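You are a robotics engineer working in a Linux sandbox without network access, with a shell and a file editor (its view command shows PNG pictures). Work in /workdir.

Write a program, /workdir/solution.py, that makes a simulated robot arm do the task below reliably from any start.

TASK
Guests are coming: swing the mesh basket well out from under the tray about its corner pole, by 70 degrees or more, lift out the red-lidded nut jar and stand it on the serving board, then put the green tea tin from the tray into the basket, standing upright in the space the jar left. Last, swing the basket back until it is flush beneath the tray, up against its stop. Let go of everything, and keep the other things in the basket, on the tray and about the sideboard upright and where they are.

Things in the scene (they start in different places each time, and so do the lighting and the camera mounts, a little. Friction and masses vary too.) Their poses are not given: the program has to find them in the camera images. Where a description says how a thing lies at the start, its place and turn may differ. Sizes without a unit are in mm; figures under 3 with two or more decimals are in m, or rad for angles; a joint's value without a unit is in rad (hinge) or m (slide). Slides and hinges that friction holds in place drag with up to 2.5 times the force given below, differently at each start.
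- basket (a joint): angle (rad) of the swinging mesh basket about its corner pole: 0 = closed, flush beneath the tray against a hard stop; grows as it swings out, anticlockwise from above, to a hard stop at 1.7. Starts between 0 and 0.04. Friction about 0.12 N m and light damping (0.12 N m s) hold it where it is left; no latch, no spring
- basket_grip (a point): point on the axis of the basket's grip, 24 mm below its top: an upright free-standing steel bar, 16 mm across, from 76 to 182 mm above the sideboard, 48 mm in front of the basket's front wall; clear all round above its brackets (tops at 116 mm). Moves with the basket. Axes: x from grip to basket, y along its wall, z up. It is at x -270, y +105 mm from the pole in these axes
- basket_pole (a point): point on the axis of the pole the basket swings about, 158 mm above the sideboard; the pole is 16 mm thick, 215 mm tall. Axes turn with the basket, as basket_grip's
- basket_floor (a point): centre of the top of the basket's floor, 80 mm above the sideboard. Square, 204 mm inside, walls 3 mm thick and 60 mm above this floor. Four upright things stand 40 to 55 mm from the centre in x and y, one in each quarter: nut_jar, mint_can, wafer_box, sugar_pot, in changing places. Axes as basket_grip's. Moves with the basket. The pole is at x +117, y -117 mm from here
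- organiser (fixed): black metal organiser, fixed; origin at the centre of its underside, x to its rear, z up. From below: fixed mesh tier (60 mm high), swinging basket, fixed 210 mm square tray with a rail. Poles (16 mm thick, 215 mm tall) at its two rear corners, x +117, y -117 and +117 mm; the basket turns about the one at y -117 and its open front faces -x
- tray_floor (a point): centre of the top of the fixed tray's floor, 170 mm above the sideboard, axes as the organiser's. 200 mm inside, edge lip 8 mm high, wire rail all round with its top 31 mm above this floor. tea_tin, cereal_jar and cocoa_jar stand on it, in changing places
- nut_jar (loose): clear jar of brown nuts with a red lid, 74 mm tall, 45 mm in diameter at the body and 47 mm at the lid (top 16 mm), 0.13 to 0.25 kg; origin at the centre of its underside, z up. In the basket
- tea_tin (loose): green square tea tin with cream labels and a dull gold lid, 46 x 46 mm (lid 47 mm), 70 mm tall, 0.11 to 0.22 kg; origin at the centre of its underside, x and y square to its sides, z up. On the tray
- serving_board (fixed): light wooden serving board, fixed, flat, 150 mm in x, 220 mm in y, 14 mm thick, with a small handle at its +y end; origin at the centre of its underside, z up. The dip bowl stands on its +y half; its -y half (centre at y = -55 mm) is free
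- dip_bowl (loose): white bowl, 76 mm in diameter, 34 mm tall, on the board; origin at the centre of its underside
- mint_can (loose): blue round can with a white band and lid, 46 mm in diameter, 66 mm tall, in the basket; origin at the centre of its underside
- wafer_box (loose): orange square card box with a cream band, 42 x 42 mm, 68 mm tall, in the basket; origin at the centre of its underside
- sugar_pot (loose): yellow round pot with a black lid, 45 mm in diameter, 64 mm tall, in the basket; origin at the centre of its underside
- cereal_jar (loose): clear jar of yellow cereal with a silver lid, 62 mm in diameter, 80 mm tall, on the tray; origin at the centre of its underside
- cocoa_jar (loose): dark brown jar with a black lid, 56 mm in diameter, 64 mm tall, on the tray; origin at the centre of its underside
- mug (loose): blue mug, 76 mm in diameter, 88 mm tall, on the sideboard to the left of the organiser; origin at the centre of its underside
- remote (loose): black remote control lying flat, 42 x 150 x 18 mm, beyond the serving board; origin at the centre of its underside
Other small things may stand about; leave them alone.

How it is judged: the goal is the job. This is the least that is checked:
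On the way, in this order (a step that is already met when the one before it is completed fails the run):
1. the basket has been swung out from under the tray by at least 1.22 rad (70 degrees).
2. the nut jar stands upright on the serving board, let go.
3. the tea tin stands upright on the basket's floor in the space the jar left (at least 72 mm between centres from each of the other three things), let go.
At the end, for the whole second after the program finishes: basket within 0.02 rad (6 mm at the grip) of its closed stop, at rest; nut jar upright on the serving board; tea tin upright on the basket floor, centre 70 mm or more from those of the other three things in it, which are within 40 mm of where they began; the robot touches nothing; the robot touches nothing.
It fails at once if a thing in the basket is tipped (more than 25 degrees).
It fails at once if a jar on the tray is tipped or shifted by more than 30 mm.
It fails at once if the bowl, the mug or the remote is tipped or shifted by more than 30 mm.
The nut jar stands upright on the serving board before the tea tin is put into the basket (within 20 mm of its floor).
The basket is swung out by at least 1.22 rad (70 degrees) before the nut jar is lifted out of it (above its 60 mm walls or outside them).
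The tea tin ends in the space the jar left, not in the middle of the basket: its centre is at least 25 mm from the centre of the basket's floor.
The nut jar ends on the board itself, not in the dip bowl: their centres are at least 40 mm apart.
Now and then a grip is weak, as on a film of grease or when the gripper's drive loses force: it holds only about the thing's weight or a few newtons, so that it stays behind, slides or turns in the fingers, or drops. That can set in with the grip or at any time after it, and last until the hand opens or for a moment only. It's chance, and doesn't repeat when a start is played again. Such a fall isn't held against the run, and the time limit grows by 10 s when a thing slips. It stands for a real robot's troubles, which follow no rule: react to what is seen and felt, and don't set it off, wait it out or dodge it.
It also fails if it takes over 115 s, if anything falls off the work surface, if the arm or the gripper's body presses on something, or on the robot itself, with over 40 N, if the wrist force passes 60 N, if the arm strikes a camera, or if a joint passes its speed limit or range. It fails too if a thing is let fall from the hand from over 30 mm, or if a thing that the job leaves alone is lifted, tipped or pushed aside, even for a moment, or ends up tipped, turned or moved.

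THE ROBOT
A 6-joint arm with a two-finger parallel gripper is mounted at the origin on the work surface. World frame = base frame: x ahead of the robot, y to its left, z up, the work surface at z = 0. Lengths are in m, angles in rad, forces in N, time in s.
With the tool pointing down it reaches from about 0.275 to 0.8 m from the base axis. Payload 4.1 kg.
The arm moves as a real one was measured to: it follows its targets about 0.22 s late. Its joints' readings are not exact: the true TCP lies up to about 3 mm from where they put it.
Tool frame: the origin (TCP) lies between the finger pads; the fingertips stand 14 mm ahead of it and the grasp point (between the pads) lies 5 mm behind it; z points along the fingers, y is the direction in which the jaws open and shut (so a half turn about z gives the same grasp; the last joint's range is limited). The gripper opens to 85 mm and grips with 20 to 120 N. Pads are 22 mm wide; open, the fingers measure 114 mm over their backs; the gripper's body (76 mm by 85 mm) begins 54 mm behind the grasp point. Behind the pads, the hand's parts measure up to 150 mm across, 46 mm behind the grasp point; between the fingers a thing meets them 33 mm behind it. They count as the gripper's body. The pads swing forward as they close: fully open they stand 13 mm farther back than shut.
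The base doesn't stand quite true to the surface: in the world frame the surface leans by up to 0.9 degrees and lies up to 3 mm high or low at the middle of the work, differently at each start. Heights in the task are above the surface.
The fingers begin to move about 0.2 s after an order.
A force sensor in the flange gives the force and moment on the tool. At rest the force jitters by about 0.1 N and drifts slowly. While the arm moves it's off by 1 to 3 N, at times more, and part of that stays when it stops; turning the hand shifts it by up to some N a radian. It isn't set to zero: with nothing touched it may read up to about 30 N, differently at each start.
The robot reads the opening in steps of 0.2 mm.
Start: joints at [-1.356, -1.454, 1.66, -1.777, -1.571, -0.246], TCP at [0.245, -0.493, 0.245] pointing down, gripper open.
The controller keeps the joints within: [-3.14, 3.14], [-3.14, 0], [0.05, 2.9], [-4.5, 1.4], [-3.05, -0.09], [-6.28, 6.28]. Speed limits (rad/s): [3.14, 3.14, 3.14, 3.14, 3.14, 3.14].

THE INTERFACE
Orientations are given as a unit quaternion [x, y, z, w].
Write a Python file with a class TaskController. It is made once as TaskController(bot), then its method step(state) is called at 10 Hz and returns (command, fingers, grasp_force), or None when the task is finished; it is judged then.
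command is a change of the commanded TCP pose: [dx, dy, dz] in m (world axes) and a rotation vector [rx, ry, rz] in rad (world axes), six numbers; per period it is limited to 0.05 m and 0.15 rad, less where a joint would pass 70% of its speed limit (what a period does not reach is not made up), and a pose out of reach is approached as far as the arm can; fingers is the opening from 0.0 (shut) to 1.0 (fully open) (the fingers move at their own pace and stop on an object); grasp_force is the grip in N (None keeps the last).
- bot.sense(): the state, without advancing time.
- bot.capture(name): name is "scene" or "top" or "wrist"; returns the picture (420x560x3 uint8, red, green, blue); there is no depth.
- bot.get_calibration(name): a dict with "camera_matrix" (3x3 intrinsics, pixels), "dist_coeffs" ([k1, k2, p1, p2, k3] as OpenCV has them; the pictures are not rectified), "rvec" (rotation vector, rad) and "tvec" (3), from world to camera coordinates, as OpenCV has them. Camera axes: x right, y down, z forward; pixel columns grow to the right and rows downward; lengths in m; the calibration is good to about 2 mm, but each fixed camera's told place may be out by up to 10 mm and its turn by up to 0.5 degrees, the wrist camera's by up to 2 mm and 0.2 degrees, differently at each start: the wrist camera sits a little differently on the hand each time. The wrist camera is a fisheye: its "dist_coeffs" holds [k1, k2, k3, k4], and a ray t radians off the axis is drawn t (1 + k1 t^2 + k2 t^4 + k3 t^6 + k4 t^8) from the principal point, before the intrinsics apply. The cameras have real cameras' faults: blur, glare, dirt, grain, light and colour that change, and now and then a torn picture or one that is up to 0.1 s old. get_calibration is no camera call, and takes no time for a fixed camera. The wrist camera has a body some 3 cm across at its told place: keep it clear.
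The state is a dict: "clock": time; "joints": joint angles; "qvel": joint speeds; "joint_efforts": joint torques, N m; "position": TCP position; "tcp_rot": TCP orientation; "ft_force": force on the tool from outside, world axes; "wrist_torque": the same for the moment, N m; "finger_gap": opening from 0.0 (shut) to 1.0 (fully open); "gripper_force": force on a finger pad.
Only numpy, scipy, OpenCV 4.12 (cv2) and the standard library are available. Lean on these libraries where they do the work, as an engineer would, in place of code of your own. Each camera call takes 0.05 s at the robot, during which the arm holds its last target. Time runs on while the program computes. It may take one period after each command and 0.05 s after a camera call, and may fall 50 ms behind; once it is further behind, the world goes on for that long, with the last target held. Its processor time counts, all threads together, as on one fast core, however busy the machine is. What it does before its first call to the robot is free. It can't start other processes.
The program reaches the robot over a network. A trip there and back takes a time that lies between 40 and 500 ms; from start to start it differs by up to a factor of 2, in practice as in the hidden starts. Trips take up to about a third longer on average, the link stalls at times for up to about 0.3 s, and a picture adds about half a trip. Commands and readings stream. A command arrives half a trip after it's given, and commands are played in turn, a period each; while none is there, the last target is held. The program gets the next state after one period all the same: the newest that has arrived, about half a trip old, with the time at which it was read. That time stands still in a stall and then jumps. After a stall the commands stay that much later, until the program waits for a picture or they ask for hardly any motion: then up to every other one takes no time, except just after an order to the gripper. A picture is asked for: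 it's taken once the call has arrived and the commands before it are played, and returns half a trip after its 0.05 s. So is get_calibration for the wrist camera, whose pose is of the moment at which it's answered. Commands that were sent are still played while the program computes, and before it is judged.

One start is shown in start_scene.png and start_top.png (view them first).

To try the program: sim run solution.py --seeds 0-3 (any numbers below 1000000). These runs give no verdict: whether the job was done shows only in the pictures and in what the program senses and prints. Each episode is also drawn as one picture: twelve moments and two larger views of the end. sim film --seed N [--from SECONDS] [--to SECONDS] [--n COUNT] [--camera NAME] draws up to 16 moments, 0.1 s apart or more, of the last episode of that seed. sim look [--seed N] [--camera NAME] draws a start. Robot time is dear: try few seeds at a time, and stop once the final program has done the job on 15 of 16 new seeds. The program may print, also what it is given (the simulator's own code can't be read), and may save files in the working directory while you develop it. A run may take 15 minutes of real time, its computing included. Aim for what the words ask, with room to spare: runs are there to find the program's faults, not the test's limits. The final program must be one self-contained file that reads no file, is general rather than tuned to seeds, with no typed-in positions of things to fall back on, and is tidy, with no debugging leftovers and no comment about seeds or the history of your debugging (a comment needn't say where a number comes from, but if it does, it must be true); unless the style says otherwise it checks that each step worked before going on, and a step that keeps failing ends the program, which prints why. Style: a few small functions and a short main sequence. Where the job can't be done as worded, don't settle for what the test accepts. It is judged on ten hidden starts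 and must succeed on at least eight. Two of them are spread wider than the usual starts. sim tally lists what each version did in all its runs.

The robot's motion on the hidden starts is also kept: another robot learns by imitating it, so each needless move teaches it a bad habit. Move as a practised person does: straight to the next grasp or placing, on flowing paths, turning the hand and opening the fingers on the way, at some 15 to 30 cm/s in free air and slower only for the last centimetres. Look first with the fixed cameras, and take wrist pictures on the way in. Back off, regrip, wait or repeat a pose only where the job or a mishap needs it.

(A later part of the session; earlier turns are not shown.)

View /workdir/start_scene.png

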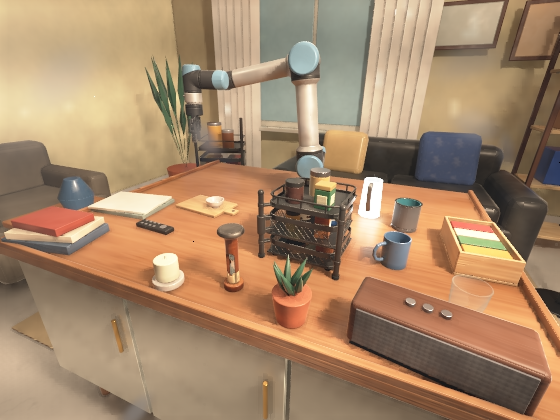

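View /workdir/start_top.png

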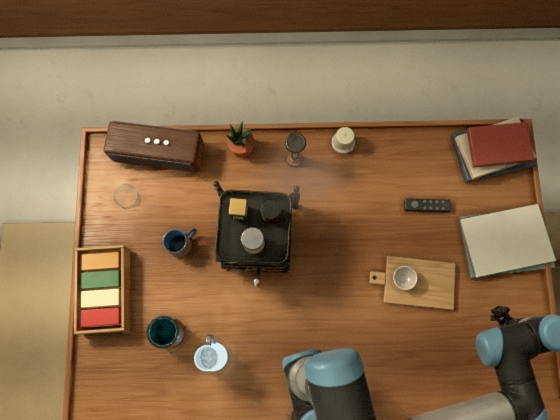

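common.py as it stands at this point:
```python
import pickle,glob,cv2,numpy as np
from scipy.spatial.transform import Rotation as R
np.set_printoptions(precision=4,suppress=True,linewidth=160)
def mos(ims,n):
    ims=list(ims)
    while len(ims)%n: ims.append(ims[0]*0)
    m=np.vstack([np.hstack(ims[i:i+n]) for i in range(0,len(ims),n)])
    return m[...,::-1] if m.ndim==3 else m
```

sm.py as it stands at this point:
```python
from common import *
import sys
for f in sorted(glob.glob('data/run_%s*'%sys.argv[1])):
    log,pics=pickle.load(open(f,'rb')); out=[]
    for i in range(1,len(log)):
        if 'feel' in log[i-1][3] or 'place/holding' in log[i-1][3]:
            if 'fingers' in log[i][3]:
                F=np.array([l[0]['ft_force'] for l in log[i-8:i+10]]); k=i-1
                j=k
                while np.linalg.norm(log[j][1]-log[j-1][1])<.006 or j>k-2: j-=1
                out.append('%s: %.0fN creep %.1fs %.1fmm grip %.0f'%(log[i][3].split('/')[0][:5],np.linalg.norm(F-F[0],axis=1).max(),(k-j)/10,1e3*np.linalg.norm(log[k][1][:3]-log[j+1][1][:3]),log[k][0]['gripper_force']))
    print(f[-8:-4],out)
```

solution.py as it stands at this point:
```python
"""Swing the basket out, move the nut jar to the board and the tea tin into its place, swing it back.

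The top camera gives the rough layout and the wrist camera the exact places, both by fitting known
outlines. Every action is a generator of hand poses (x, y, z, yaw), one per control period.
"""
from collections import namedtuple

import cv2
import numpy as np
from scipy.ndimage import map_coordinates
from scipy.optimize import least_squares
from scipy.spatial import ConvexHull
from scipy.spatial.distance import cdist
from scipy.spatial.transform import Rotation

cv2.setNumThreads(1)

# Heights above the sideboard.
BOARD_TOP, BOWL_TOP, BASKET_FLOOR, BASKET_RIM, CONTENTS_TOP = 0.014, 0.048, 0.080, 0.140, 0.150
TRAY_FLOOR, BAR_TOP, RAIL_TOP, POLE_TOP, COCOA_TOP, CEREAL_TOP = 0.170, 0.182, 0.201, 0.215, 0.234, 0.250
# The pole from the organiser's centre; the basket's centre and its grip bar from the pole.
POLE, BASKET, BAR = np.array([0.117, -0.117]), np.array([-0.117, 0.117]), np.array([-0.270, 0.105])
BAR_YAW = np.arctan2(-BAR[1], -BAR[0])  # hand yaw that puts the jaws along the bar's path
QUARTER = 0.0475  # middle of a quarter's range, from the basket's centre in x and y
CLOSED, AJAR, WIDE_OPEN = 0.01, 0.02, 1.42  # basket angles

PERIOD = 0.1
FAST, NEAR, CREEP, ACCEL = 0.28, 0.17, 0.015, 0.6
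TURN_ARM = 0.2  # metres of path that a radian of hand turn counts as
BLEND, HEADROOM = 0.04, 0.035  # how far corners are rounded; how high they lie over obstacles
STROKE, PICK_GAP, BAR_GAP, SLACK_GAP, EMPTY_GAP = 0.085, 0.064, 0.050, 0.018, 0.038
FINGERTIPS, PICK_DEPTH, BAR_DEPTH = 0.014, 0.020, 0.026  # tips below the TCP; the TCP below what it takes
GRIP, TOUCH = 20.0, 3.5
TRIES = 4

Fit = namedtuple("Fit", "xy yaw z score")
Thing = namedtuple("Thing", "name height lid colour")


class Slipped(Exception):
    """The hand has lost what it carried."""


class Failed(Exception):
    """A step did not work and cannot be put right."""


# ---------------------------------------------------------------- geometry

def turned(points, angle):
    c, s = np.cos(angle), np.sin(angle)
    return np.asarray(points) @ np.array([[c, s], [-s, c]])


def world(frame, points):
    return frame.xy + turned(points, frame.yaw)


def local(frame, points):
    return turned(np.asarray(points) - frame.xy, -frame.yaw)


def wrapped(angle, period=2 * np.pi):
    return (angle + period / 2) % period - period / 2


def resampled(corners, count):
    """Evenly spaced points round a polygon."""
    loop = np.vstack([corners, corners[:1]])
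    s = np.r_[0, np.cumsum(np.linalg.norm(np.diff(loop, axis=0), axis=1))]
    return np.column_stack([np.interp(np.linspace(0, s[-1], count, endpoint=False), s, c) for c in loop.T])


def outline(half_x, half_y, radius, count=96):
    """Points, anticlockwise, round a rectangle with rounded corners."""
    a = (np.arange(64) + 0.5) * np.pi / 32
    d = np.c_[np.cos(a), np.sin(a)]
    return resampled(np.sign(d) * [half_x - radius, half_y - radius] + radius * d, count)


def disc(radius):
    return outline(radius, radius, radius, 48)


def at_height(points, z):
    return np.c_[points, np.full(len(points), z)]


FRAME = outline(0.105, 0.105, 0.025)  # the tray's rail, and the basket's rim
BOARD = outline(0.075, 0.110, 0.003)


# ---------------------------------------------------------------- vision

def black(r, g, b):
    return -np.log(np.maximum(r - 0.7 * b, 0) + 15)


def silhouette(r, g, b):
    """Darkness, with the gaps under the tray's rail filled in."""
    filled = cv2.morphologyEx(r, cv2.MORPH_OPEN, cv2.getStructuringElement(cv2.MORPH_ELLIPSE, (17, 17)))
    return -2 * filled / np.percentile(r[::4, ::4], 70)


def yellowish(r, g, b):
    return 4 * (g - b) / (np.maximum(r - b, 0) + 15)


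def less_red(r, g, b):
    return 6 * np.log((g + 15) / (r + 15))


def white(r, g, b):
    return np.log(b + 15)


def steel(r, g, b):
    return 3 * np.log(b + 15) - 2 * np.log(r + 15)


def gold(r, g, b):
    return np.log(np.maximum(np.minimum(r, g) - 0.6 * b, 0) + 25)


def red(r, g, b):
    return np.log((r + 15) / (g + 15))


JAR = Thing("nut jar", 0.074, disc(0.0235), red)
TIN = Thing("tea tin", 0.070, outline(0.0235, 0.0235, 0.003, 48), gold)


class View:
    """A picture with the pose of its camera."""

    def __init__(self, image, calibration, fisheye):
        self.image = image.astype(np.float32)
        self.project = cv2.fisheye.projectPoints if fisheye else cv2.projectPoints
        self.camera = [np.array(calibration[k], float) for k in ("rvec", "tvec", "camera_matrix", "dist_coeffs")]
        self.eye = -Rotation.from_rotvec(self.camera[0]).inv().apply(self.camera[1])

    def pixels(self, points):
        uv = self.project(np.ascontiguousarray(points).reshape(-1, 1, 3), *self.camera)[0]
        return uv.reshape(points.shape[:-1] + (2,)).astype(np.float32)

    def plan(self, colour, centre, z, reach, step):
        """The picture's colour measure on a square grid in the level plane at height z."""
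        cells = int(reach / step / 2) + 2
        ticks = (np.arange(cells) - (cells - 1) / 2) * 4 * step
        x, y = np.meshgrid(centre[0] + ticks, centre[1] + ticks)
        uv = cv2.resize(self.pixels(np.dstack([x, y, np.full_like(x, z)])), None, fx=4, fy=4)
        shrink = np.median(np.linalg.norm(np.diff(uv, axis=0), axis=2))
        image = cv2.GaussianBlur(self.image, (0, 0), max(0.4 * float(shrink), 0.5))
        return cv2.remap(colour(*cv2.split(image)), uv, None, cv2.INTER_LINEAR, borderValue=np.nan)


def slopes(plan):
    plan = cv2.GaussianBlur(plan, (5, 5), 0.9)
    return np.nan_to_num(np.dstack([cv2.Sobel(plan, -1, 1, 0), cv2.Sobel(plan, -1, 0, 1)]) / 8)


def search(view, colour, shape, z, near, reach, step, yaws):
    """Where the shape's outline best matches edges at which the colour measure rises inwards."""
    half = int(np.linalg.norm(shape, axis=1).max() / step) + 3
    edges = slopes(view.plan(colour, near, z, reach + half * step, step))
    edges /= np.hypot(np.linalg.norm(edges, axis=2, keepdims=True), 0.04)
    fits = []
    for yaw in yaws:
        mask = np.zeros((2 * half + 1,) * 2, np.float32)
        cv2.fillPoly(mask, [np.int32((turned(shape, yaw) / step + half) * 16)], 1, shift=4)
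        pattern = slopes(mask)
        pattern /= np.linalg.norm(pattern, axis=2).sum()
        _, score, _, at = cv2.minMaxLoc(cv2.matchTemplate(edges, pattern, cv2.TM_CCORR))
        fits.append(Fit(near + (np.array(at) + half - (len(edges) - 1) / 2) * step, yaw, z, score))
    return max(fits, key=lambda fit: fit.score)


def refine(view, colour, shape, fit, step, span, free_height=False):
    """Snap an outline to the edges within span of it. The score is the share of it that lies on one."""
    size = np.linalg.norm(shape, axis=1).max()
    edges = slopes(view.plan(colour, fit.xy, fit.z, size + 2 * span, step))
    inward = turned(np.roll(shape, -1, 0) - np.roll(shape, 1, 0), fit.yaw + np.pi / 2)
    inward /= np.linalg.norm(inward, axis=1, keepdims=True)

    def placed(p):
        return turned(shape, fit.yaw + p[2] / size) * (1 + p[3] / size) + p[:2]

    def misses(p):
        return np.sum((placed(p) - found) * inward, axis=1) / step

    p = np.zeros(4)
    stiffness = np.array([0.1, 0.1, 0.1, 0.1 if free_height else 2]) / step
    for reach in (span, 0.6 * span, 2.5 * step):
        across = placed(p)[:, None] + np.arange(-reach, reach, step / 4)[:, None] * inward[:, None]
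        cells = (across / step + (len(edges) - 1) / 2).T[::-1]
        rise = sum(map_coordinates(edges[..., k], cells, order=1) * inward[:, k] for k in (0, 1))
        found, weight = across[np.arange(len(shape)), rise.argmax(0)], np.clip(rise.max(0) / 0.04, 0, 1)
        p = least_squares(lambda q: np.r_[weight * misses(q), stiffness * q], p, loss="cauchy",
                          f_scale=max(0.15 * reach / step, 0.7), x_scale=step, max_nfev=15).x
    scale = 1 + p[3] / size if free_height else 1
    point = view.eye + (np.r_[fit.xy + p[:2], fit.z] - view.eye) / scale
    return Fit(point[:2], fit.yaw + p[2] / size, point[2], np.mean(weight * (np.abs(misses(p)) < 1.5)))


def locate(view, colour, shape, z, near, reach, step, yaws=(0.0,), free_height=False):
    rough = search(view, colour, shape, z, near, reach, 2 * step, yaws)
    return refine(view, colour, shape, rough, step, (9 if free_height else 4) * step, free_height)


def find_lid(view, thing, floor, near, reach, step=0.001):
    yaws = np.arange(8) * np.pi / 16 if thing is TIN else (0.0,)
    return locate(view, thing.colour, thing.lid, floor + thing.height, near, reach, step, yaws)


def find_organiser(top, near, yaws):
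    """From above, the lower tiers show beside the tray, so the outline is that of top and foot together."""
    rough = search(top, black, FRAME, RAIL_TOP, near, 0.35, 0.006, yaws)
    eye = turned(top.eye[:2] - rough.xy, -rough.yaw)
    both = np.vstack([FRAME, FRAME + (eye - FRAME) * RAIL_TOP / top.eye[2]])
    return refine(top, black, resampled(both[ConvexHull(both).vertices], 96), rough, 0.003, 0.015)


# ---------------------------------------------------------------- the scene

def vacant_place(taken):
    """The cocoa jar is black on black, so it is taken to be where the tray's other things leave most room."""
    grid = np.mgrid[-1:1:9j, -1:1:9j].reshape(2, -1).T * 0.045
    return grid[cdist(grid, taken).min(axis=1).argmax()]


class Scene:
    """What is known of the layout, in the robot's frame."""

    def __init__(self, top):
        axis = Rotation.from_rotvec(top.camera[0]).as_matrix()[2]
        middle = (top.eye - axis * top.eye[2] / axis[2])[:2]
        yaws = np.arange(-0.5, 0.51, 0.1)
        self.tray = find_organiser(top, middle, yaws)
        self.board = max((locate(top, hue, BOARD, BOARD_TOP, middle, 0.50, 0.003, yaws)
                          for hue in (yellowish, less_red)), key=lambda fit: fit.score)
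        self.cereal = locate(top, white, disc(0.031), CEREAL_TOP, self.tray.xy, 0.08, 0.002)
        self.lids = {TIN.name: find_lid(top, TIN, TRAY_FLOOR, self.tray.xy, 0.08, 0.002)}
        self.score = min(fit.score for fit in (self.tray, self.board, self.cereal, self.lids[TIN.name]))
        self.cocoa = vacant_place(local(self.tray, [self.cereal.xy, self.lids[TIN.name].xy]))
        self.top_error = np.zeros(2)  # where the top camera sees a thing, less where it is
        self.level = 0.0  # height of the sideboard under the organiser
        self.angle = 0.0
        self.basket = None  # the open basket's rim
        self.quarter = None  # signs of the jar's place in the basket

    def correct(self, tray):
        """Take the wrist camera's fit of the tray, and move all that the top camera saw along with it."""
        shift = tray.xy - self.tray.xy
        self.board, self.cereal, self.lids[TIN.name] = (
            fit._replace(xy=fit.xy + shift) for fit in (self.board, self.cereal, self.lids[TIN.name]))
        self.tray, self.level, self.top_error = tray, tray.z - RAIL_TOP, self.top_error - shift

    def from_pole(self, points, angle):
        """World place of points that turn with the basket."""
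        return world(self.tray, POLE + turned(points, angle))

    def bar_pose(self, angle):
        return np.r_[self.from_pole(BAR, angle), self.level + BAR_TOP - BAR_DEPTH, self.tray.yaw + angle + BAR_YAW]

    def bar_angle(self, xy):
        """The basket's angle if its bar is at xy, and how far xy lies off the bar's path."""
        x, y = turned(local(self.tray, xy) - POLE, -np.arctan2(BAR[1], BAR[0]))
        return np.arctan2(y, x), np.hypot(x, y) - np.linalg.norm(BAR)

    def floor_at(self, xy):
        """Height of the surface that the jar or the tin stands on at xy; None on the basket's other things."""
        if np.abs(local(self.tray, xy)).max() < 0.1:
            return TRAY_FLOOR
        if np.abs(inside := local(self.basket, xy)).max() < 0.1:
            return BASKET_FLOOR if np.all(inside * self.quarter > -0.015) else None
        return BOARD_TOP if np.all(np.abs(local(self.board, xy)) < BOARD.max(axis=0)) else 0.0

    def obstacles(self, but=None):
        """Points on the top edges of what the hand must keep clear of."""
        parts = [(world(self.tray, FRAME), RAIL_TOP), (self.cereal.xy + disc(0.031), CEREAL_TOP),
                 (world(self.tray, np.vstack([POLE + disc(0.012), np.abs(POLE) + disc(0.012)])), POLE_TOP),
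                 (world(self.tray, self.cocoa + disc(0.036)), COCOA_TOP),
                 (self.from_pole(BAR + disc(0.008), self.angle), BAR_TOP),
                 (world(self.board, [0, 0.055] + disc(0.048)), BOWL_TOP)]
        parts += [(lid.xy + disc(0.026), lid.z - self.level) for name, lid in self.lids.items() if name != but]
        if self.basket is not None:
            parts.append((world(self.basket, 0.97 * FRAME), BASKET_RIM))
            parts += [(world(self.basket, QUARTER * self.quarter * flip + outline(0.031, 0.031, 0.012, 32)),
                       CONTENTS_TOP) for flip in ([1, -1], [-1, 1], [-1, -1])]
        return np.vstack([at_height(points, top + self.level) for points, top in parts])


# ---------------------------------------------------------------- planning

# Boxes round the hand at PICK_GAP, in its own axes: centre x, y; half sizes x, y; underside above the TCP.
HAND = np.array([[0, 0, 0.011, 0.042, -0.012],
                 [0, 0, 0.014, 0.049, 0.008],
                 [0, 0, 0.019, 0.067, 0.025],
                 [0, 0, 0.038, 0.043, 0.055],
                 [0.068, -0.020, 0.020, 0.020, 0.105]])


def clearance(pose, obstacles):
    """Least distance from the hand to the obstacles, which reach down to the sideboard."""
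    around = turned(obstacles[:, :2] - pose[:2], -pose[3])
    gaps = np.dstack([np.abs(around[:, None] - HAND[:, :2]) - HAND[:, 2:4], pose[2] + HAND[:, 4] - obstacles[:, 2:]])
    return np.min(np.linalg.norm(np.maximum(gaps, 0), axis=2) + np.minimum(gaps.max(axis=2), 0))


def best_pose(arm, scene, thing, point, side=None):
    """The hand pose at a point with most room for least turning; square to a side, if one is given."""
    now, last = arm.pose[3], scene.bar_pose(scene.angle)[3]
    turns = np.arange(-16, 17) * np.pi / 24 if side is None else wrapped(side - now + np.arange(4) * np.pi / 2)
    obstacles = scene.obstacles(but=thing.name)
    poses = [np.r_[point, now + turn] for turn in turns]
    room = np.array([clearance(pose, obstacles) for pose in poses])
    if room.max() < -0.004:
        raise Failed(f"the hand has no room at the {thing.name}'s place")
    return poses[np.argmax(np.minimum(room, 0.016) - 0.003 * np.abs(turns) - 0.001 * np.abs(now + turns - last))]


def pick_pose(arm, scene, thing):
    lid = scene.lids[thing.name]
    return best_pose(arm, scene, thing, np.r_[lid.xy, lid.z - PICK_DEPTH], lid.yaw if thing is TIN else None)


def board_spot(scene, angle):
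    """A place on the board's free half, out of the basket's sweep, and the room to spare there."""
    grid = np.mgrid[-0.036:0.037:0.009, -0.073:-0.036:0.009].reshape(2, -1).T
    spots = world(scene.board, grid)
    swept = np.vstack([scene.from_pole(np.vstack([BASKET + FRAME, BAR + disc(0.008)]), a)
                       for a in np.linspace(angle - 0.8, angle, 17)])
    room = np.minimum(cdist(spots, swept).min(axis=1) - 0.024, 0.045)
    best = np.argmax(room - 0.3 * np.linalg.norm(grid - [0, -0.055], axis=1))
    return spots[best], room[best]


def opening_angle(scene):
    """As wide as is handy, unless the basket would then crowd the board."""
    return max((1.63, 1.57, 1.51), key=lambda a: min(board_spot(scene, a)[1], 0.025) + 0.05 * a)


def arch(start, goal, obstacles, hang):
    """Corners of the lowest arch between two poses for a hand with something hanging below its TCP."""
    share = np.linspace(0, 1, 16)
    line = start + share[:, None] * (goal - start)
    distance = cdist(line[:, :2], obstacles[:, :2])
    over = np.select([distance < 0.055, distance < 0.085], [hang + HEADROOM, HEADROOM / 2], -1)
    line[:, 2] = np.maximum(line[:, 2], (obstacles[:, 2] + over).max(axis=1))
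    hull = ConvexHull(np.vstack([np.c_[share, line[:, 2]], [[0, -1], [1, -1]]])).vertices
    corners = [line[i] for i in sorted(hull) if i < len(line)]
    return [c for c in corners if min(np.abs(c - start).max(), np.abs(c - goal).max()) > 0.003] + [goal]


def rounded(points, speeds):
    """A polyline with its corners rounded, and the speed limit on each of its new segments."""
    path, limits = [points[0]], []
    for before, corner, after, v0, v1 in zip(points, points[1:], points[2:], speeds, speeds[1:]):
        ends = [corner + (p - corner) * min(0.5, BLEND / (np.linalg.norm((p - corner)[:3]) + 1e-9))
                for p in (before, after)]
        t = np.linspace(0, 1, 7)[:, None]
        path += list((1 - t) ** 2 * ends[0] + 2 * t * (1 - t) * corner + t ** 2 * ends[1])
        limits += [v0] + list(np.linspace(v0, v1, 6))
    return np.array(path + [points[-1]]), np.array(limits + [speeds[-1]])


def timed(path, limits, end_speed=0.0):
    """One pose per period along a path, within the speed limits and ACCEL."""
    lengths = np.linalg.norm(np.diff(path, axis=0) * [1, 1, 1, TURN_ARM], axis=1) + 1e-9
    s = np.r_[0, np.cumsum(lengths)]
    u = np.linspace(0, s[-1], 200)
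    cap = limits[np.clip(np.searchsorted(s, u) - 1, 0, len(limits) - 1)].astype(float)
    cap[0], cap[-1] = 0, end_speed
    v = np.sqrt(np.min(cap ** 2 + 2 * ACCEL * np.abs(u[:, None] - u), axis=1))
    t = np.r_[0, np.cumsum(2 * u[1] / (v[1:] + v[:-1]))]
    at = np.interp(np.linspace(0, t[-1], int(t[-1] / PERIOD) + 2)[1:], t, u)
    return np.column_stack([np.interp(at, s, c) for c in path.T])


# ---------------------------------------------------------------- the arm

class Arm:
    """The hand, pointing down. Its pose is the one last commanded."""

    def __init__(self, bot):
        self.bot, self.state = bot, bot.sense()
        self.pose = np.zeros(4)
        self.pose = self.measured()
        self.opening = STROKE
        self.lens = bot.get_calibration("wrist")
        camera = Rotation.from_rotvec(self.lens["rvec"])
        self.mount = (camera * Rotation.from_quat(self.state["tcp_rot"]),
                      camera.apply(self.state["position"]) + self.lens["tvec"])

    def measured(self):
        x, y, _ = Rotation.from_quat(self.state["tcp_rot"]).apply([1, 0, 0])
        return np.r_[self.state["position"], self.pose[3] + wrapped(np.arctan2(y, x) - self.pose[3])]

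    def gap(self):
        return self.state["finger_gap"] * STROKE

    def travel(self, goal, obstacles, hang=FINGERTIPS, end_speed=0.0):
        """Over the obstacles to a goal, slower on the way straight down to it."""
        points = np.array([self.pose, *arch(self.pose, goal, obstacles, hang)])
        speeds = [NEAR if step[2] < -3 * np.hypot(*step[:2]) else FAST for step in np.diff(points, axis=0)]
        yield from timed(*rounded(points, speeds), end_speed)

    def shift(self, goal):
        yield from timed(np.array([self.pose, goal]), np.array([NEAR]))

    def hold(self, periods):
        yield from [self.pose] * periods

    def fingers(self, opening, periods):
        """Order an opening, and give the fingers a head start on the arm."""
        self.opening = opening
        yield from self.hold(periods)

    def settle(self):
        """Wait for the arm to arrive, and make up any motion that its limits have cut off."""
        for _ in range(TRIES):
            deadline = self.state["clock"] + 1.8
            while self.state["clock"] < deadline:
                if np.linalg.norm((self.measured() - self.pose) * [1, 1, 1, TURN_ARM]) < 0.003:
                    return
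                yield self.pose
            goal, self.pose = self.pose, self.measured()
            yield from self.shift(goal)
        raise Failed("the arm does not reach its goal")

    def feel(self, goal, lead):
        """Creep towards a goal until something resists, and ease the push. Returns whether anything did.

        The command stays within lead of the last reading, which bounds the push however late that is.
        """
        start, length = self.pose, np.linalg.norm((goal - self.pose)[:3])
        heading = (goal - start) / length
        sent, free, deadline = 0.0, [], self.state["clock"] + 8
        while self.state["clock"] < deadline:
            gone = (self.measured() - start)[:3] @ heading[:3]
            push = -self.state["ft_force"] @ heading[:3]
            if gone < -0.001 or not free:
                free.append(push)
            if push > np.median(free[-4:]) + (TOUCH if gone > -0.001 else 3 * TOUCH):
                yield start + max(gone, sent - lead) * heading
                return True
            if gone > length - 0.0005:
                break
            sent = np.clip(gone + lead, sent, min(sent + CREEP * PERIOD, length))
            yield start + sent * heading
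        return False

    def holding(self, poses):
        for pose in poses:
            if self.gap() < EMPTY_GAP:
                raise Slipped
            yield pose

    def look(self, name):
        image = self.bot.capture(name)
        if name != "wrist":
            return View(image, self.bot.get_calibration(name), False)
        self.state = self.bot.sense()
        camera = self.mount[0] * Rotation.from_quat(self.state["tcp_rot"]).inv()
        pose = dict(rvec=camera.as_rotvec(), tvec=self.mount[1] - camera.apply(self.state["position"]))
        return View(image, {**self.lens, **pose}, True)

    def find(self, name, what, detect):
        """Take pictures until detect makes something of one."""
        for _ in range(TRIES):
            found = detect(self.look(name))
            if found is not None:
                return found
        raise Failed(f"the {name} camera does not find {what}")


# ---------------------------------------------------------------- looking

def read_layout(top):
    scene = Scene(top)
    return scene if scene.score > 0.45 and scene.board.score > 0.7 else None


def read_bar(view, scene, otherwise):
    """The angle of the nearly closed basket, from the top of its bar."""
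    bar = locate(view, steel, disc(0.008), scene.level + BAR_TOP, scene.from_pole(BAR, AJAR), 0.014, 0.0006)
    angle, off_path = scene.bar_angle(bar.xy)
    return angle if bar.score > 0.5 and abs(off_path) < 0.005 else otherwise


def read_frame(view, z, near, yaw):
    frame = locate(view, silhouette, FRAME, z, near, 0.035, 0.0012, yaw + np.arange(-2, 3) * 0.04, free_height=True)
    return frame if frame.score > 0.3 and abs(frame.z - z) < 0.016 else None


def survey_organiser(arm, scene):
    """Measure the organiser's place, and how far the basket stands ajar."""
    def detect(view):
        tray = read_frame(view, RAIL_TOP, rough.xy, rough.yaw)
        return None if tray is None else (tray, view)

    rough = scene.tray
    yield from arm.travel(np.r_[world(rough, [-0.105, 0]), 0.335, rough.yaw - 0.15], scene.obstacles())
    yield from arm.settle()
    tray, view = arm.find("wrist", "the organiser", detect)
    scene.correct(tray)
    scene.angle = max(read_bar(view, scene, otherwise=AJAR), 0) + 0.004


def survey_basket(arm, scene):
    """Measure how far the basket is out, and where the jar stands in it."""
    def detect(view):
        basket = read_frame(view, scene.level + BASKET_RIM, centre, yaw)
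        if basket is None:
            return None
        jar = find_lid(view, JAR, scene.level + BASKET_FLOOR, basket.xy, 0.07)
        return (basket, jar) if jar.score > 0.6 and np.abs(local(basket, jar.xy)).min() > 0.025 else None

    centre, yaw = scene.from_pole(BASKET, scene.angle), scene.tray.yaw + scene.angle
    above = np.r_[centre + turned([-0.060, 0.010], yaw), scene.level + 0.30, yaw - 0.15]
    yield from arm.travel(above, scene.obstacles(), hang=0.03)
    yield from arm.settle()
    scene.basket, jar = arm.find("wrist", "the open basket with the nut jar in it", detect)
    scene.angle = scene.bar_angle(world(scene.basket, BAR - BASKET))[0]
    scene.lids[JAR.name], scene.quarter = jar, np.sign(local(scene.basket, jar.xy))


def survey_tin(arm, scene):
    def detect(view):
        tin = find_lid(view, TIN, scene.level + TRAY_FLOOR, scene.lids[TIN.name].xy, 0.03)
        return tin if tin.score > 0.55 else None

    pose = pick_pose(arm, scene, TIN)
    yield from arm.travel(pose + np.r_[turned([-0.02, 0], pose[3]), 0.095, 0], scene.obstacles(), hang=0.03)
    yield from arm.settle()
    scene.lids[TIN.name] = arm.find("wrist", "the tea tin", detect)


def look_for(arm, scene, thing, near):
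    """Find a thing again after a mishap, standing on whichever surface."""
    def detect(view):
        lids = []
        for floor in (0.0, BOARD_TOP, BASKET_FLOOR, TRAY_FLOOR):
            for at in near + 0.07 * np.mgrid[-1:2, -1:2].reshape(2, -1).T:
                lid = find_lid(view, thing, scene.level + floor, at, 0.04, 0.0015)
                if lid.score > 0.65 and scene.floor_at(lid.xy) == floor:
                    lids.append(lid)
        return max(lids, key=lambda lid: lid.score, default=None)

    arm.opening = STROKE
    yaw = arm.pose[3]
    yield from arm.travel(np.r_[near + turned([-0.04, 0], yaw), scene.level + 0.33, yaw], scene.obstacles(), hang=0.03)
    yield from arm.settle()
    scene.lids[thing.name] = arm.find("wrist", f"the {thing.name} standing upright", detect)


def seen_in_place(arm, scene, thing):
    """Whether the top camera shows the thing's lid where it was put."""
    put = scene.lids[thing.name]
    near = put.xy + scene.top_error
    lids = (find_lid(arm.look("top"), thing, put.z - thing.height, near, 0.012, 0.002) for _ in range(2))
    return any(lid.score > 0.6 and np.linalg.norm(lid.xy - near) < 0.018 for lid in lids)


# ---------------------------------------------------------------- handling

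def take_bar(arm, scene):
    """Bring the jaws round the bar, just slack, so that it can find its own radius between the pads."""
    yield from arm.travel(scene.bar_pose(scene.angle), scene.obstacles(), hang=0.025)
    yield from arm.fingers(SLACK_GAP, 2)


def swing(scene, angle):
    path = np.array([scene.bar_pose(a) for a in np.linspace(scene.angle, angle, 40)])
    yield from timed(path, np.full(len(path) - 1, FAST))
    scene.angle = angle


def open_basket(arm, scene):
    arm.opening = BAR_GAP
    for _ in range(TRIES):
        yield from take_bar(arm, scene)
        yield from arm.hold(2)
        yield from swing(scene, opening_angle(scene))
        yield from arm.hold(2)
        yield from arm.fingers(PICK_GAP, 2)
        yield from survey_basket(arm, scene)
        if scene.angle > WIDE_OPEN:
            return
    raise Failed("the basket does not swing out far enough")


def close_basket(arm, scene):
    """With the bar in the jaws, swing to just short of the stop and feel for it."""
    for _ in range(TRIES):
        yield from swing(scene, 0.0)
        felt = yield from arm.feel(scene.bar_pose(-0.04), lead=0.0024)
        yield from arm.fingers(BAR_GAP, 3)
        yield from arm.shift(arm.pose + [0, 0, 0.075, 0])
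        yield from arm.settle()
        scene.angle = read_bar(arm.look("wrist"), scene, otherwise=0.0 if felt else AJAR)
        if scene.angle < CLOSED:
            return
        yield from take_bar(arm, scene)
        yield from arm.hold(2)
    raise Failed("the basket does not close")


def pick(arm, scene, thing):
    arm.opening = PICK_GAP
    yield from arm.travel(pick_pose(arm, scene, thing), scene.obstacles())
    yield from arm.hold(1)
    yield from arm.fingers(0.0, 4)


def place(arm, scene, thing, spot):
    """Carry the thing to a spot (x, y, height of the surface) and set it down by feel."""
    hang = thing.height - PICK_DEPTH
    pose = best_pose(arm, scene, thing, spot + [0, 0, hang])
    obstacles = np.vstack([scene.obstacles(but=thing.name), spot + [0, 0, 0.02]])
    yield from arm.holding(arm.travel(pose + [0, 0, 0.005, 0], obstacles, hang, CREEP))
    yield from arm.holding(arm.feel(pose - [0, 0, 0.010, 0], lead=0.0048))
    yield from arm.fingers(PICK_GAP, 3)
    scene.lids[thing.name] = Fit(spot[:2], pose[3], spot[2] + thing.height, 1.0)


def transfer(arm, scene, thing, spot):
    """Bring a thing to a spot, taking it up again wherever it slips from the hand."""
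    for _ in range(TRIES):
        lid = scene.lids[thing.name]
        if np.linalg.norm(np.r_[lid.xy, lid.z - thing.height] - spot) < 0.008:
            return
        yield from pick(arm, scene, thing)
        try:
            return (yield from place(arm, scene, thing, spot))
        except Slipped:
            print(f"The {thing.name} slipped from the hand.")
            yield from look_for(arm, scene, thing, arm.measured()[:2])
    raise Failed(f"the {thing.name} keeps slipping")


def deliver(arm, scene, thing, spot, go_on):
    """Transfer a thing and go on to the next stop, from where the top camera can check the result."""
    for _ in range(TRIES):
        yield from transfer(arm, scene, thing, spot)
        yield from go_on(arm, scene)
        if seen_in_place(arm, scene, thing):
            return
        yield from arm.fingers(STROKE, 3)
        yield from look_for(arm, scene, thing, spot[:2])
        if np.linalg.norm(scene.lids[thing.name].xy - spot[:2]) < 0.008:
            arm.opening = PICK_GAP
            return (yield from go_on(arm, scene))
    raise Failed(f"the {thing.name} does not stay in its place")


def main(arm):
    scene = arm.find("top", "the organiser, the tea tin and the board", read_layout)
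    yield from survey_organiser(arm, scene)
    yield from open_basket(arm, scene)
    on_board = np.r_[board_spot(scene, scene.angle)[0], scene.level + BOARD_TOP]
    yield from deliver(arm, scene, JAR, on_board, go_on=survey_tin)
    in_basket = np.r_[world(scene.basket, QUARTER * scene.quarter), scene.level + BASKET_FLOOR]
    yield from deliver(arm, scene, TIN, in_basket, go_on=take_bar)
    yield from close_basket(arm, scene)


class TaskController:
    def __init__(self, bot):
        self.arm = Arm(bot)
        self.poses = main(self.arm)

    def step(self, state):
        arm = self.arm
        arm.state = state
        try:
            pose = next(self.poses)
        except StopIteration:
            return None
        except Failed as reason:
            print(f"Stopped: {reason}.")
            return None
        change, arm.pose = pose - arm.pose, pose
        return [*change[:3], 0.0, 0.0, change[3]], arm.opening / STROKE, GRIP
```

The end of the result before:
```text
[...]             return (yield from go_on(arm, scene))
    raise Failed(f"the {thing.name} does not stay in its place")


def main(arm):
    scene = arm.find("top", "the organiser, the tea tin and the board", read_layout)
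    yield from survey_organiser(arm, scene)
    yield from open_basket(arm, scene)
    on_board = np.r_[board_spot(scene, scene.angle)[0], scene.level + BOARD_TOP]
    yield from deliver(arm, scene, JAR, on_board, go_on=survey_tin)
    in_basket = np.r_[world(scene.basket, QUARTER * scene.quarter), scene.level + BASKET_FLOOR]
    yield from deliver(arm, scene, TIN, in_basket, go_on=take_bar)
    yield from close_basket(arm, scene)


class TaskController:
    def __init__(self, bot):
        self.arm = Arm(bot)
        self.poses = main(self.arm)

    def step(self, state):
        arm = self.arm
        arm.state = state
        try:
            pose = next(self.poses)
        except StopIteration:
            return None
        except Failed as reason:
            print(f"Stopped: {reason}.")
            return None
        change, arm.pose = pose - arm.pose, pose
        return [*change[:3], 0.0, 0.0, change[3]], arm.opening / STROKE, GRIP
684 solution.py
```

```bash
cd /workdir; python3 - <<'E'
s=open('solution.py').read()
s=s.replace('''def wrapped(angle, period=2 * np.pi):
    return (angle + period / 2) % period - period / 2''','''def wrapped(angle):
    return (angle + np.pi) % (2 * np.pi) - np.pi''')
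s=s.replace('''# ---------------------------------------------------------------- vision

''','''# ---------------------------------------------------------------- vision
# Colour measures: each is higher on the thing sought than around it.

''')
s=s.replace("FAST, NEAR, CREEP, ACCEL = 0.28, 0.17, 0.015, 0.6","FAST, NEAR, CREEP, ACCEL = 0.28, 0.17, 0.015, 0.6  # three speeds, and the acceleration")
s=s.replace("GRIP, TOUCH = 20.0, 3.5","GRIP, TOUCH = 20.0, 3.5  # newtons; a light grip lets a thing that lands early slide rather than jam")
s=s.replace("swing to just short of the stop and feel for it","swing to where the stop should be and feel for it")
s=s.replace('''    def holding(self, poses):
''','''    def holding(self, poses):
        """Follow the poses for as long as something keeps the fingers apart."""
''')
open('solution.py','w').write(s)
E
cat > clr.py <<'E'
from common import *
from solution import *
import solution,sys
class A: pass
for f in sorted(glob.glob('data/run_%s*'%sys.argv[1])):
    log,pics=pickle.load(open(f,'rb')); V=[View(p[1],p[2],p[0]=='wrist') for p in pics]
    W=[v for v,p in zip(V,pics) if p[0]=='wrist']
    sc=Scene(V[0]); r=sc.tray; sc.correct(read_frame(W[0],RAIL_TOP,r.xy,r.yaw)); sc.angle=1.61
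    sc.basket=read_frame(W[1],sc.level+BASKET_RIM,sc.from_pole(BASKET,1.61),sc.tray.yaw+1.61)
    jar=find_lid(W[1],JAR,sc.level+BASKET_FLOOR,sc.basket.xy,.07); sc.quarter=np.sign(local(sc.basket,jar.xy)); sc.angle=sc.bar_angle(world(sc.basket,BAR-BASKET))[0]
    ob=sc.obstacles(TIN.name); res={}
    for st,p,o,n in log:
        if not n.startswith('deliver'): continue
        x=Rotation.from_quat(st['tcp_rot']).apply([1,0,0]); P=np.r_[st['position'],np.arctan2(x[1],x[0])]
        if 'take_bar' not in n: res['hand']=min(res.get('hand',1),clearance(P,ob))
        if 'holding' in n and st['gripper_force']>5:
            for k,sl in (('thing',0),('slid15',.015)):
                H=solution.HAND; solution.HAND=np.array([[0,0,.0235,.0235,-.054-sl]]); res[k]=min(res.get(k,1),clearance(P,ob)); solution.HAND=H
    print(f[-8:-4],{k:round(v*1e3,1) for k,v in res.items()},round(sc.angle,3),sc.bar_angle(world(sc.basket,BAR-BASKET))[1].round(4))
E
python3 clr.py 2195
cat solution.py wrap.txt > hit.py; cat >> hit.py <<'E'
_place=place; _n=[0]
def place(arm,scene,thing,spot):
    _n[0]+=1
    if _n[0]==1:
        yield from _place(arm,scene,thing,np.r_[world(scene.basket,[-.02,.21]),scene.level])
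        raise Slipped
    yield from _place(arm,scene,thing,spot)
def seen_in_place(*a): return False
E
sim run hit.py --seeds 0-1 | cut -c1-170 | grep -v read_
```

```text
aa63 {'hand': np.float64(7.1), 'thing': np.float64(12.1), 'slid15': np.float64(2.7)} 1.622 -0.0047
abfd {'hand': np.float64(8.0), 'thing': np.float64(21.0), 'slid15': np.float64(9.3)} 1.618 -0.0012
9166 {'hand': np.float64(9.5), 'thing': np.float64(18.4), 'slid15': np.float64(9.6)} 1.617 -0.0066
ed4c {'hand': np.float64(7.3), 'thing': np.float64(16.1), 'slid15': np.float64(9.5)} 1.618 -0.0044
4eb4 {'hand': np.float64(6.6), 'thing': np.float64(17.2), 'slid15': np.float64(14.0)} 1.63 -0.0055
5273 {'hand': np.float64(8.6), 'thing': np.float64(19.4), 'slid15': np.float64(8.6)} 1.62 -0.0035
3c17 {'hand': np.float64(7.0), 'thing': np.float64(16.6), 'slid15': np.float64(7.3)} 1.623 -0.0056
e278 {'hand': np.float64(8.3), 'thing': np.float64(17.5), 'slid15': np.float64(3.2)} 1.616 -0.0051
seed 0: ran (63.88 s, 3.86 s of it while the program computed)
  peaks (forces smoothed over 0.04 s; joint_speed as a share of its limit): {'wrist_N': 27.81, 'joint_speed': 0.42}
  printed:
    /workdir/data/run_219769_67eb.pkl
    opening_angle (1.63, 0.045)
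    best_pose ('nut jar', array([0.6331, 0.0153, 0.134 , 0.8006]), 0.009, array([0.6331, 0.0153, 0.0022, 0.154 , 0.9792]))
    best_pose ('nut jar', array([ 0.3713, -0.0229,  0.054 ,  0.8006]), 0.0299, array([0.6331, 0.0153, 0.0022, 0.154 , 0.9792]))
    The nut jar slipped from the hand.
    best_pose ('nut jar', array([ 0.3702, -0.0251,  0.054 ,  0.8006]), 0.0306, array([ 0.3702, -0.0251, -0.0062,  0.074 ,  0.8052]))
    best_pose ('nut jar', array([ 0.3545, -0.4019,  0.068 ,  0.8006]), 0.032, array([ 0.3702, -0.0251, -0.0062,  0.074 ,  0.8052]))
    best_pose ('tea tin', array([0.6601, 0.2449, 0.22  , 0.201 ]), 0.0056, array([0.6601, 0.2449, 0.201 , 0.24  , 1.    ]))
    best_pose ('tea tin', array([0.6605, 0.2434, 0.22  , 0.1939]), 0.0042, array([0.6605, 0.2434, 0.1939, 0.24  , 1.    ]))
    best_pose ('tea tin', array([0.6606, 0.2436, 0.22  , 0.193 ]), 0.0044, array([0.6606, 0.2436, 0.193 , 0.24  , 1.    ]))
    best_pose ('tea tin', array([0.635 , 0.0133, 0.13  , 0.7166]), 0.0078, array([0.6606, 0.2436, 0.193 , 0.24  , 1.    ]))
seed 1: ran (58.93 s, 3.62 s of it while the program computed)
  peaks (forces smoothed over 0.04 s; joint_speed as a share of its limit): {'wrist_N': 28.51, 'joint_speed': 0.43}
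  printed:
    /workdir/data/run_219769_71f6.pkl
    opening_angle (1.63, 0.045)
    best_pose ('nut jar', array([0.5339, 0.0295, 0.1315, 1.0807]), 0.0089, array([ 0.5339,  0.0295, -0.0014,  0.1515,  0.9792]))
    best_pose ('nut jar', array([ 0.3822, -0.0636,  0.0515,  1.0807]), 0.03, array([ 0.5339,  0.0295, -0.0014,  0.1515,  0.9792]))
    The nut jar slipped from the hand.
    best_pose ('nut jar', array([ 0.3785, -0.0638,  0.0515,  1.0807]), 0.033, array([ 0.3785, -0.0638, -0.009 ,  0.0715,  1.    ]))
    best_pose ('nut jar', array([ 0.3695, -0.3608,  0.0655,  1.0807]), 0.0367, array([ 0.3785, -0.0638, -0.009 ,  0.0715,  1.    ]))
    best_pose ('tea tin', array([0.5135, 0.2236, 0.22  , 0.1596]), 0.0304, array([0.5135, 0.2236, 0.1596, 0.24  , 1.    ]))
    best_pose ('tea tin', array([0.5081, 0.2241, 0.2175, 0.1515]), 0.034, array([0.5081, 0.2241, 0.1515, 0.2375, 1.    ]))
    best_pose ('tea tin', array([0.5079, 0.2242, 0.2175, 0.1581]), 0.0339, array([0.5079, 0.2242, 0.1581, 0.2375, 0.9375]))
    best_pose ('tea tin', array([0.5322, 0.0284, 0.1275, 0.9435]), 0.0099, array([0.5079, 0.2242, 0.1581, 0.2375, 0.9375]))
seed 0 drawn, picture: /workdir/pics/film_34_0.png
seed 1 drawn, picture: /workdir/pics/film_34_1.png
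2 run
```

```bash
cd /workdir; sed -i 's/BLEND, HEADROOM = 0.04, 0.035 /BLEND, HEADROOM = 0.04, 0.042 /' solution.py; sim run solution.py --seeds 2000-2007 | tee final.log | cut -c1-150
cat > ends.py <<'E'
import cv2,sys,re,numpy as np
fs=re.findall(r'picture: (\S+)',open(sys.argv[1]).read())
o=[]
for f in fs:
    im=cv2.imread(f); o.append(np.hstack([cv2.resize(im[675:,:600],(400,300)),cv2.resize(im[790:1015,720:1080],(480,300),interpolation=cv2.INTER_CUBIC)]))
cv2.imwrite('m.png',np.vstack([np.hstack(o[i:i+2]) for i in range(0,len(o),2)]))
E
python3 ends.py final.log
```

View /workdir/m.png

```text
seed 2000: ran (38.07 s, 0.77 s of it while the program computed)
  peaks (forces smoothed over 0.04 s; joint_speed as a share of its limit): {'wrist_N': 25.9, 'joint_speed': 0.42}
seed 2001: ran (41.44 s, 2.19 s of it while the program computed)
  peaks (forces smoothed over 0.04 s; joint_speed as a share of its limit): {'wrist_N': 19.35, 'joint_speed': 0.4}
  printed:
    The nut jar slipped from the hand.
seed 2002: ran (36.07 s, 0.67 s of it while the program computed)
  peaks (forces smoothed over 0.04 s; joint_speed as a share of its limit): {'wrist_N': 27.49, 'joint_speed': 0.41}
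seed 2003: ran (38.29 s, 0.94 s of it while the program computed)
  peaks (forces smoothed over 0.04 s; joint_speed as a share of its limit): {'wrist_N': 28.2, 'joint_speed': 0.39}
seed 2004: ran (36.93 s, 0.84 s of it while the program computed)
  peaks (forces smoothed over 0.04 s; joint_speed as a share of its limit): {'wrist_N': 25.18, 'joint_speed': 0.44}
seed 2005: ran (36.8 s, 0.69 s of it while the program computed)
  peaks (forces smoothed over 0.04 s; joint_speed as a share of its limit): {'wrist_N': 29.46, 'joint_speed': 0.4}
seed 2006: ran (37.03 s, 0.78 s of it while the program computed)
  peaks (forces smoothed over 0.04 s; joint_speed as a share of its limit): {'wrist_N': 25.32, 'joint_speed': 0.41}
seed 2007: ran (40.02 s, 0.68 s of it while the program computed)
  peaks (forces smoothed over 0.04 s; joint_speed as a share of its limit): {'wrist_N': 35.88, 'joint_speed': 0.42}
seed 2000 drawn, picture: /workdir/pics/film_42_2000.png
seed 2001 drawn, picture: /workdir/pics/film_42_2001.png
seed 2002 drawn, picture: /workdir/pics/film_42_2002.png
seed 2003 drawn, picture: /workdir/pics/film_42_2003.png
seed 2004 drawn, picture: /workdir/pics/film_42_2004.png
seed 2005 drawn, picture: /workdir/pics/film_42_2005.png
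seed 2006 drawn, picture: /workdir/pics/film_42_2006.png
seed 2007 drawn, picture: /workdir/pics/film_42_2007.png
8 run
```

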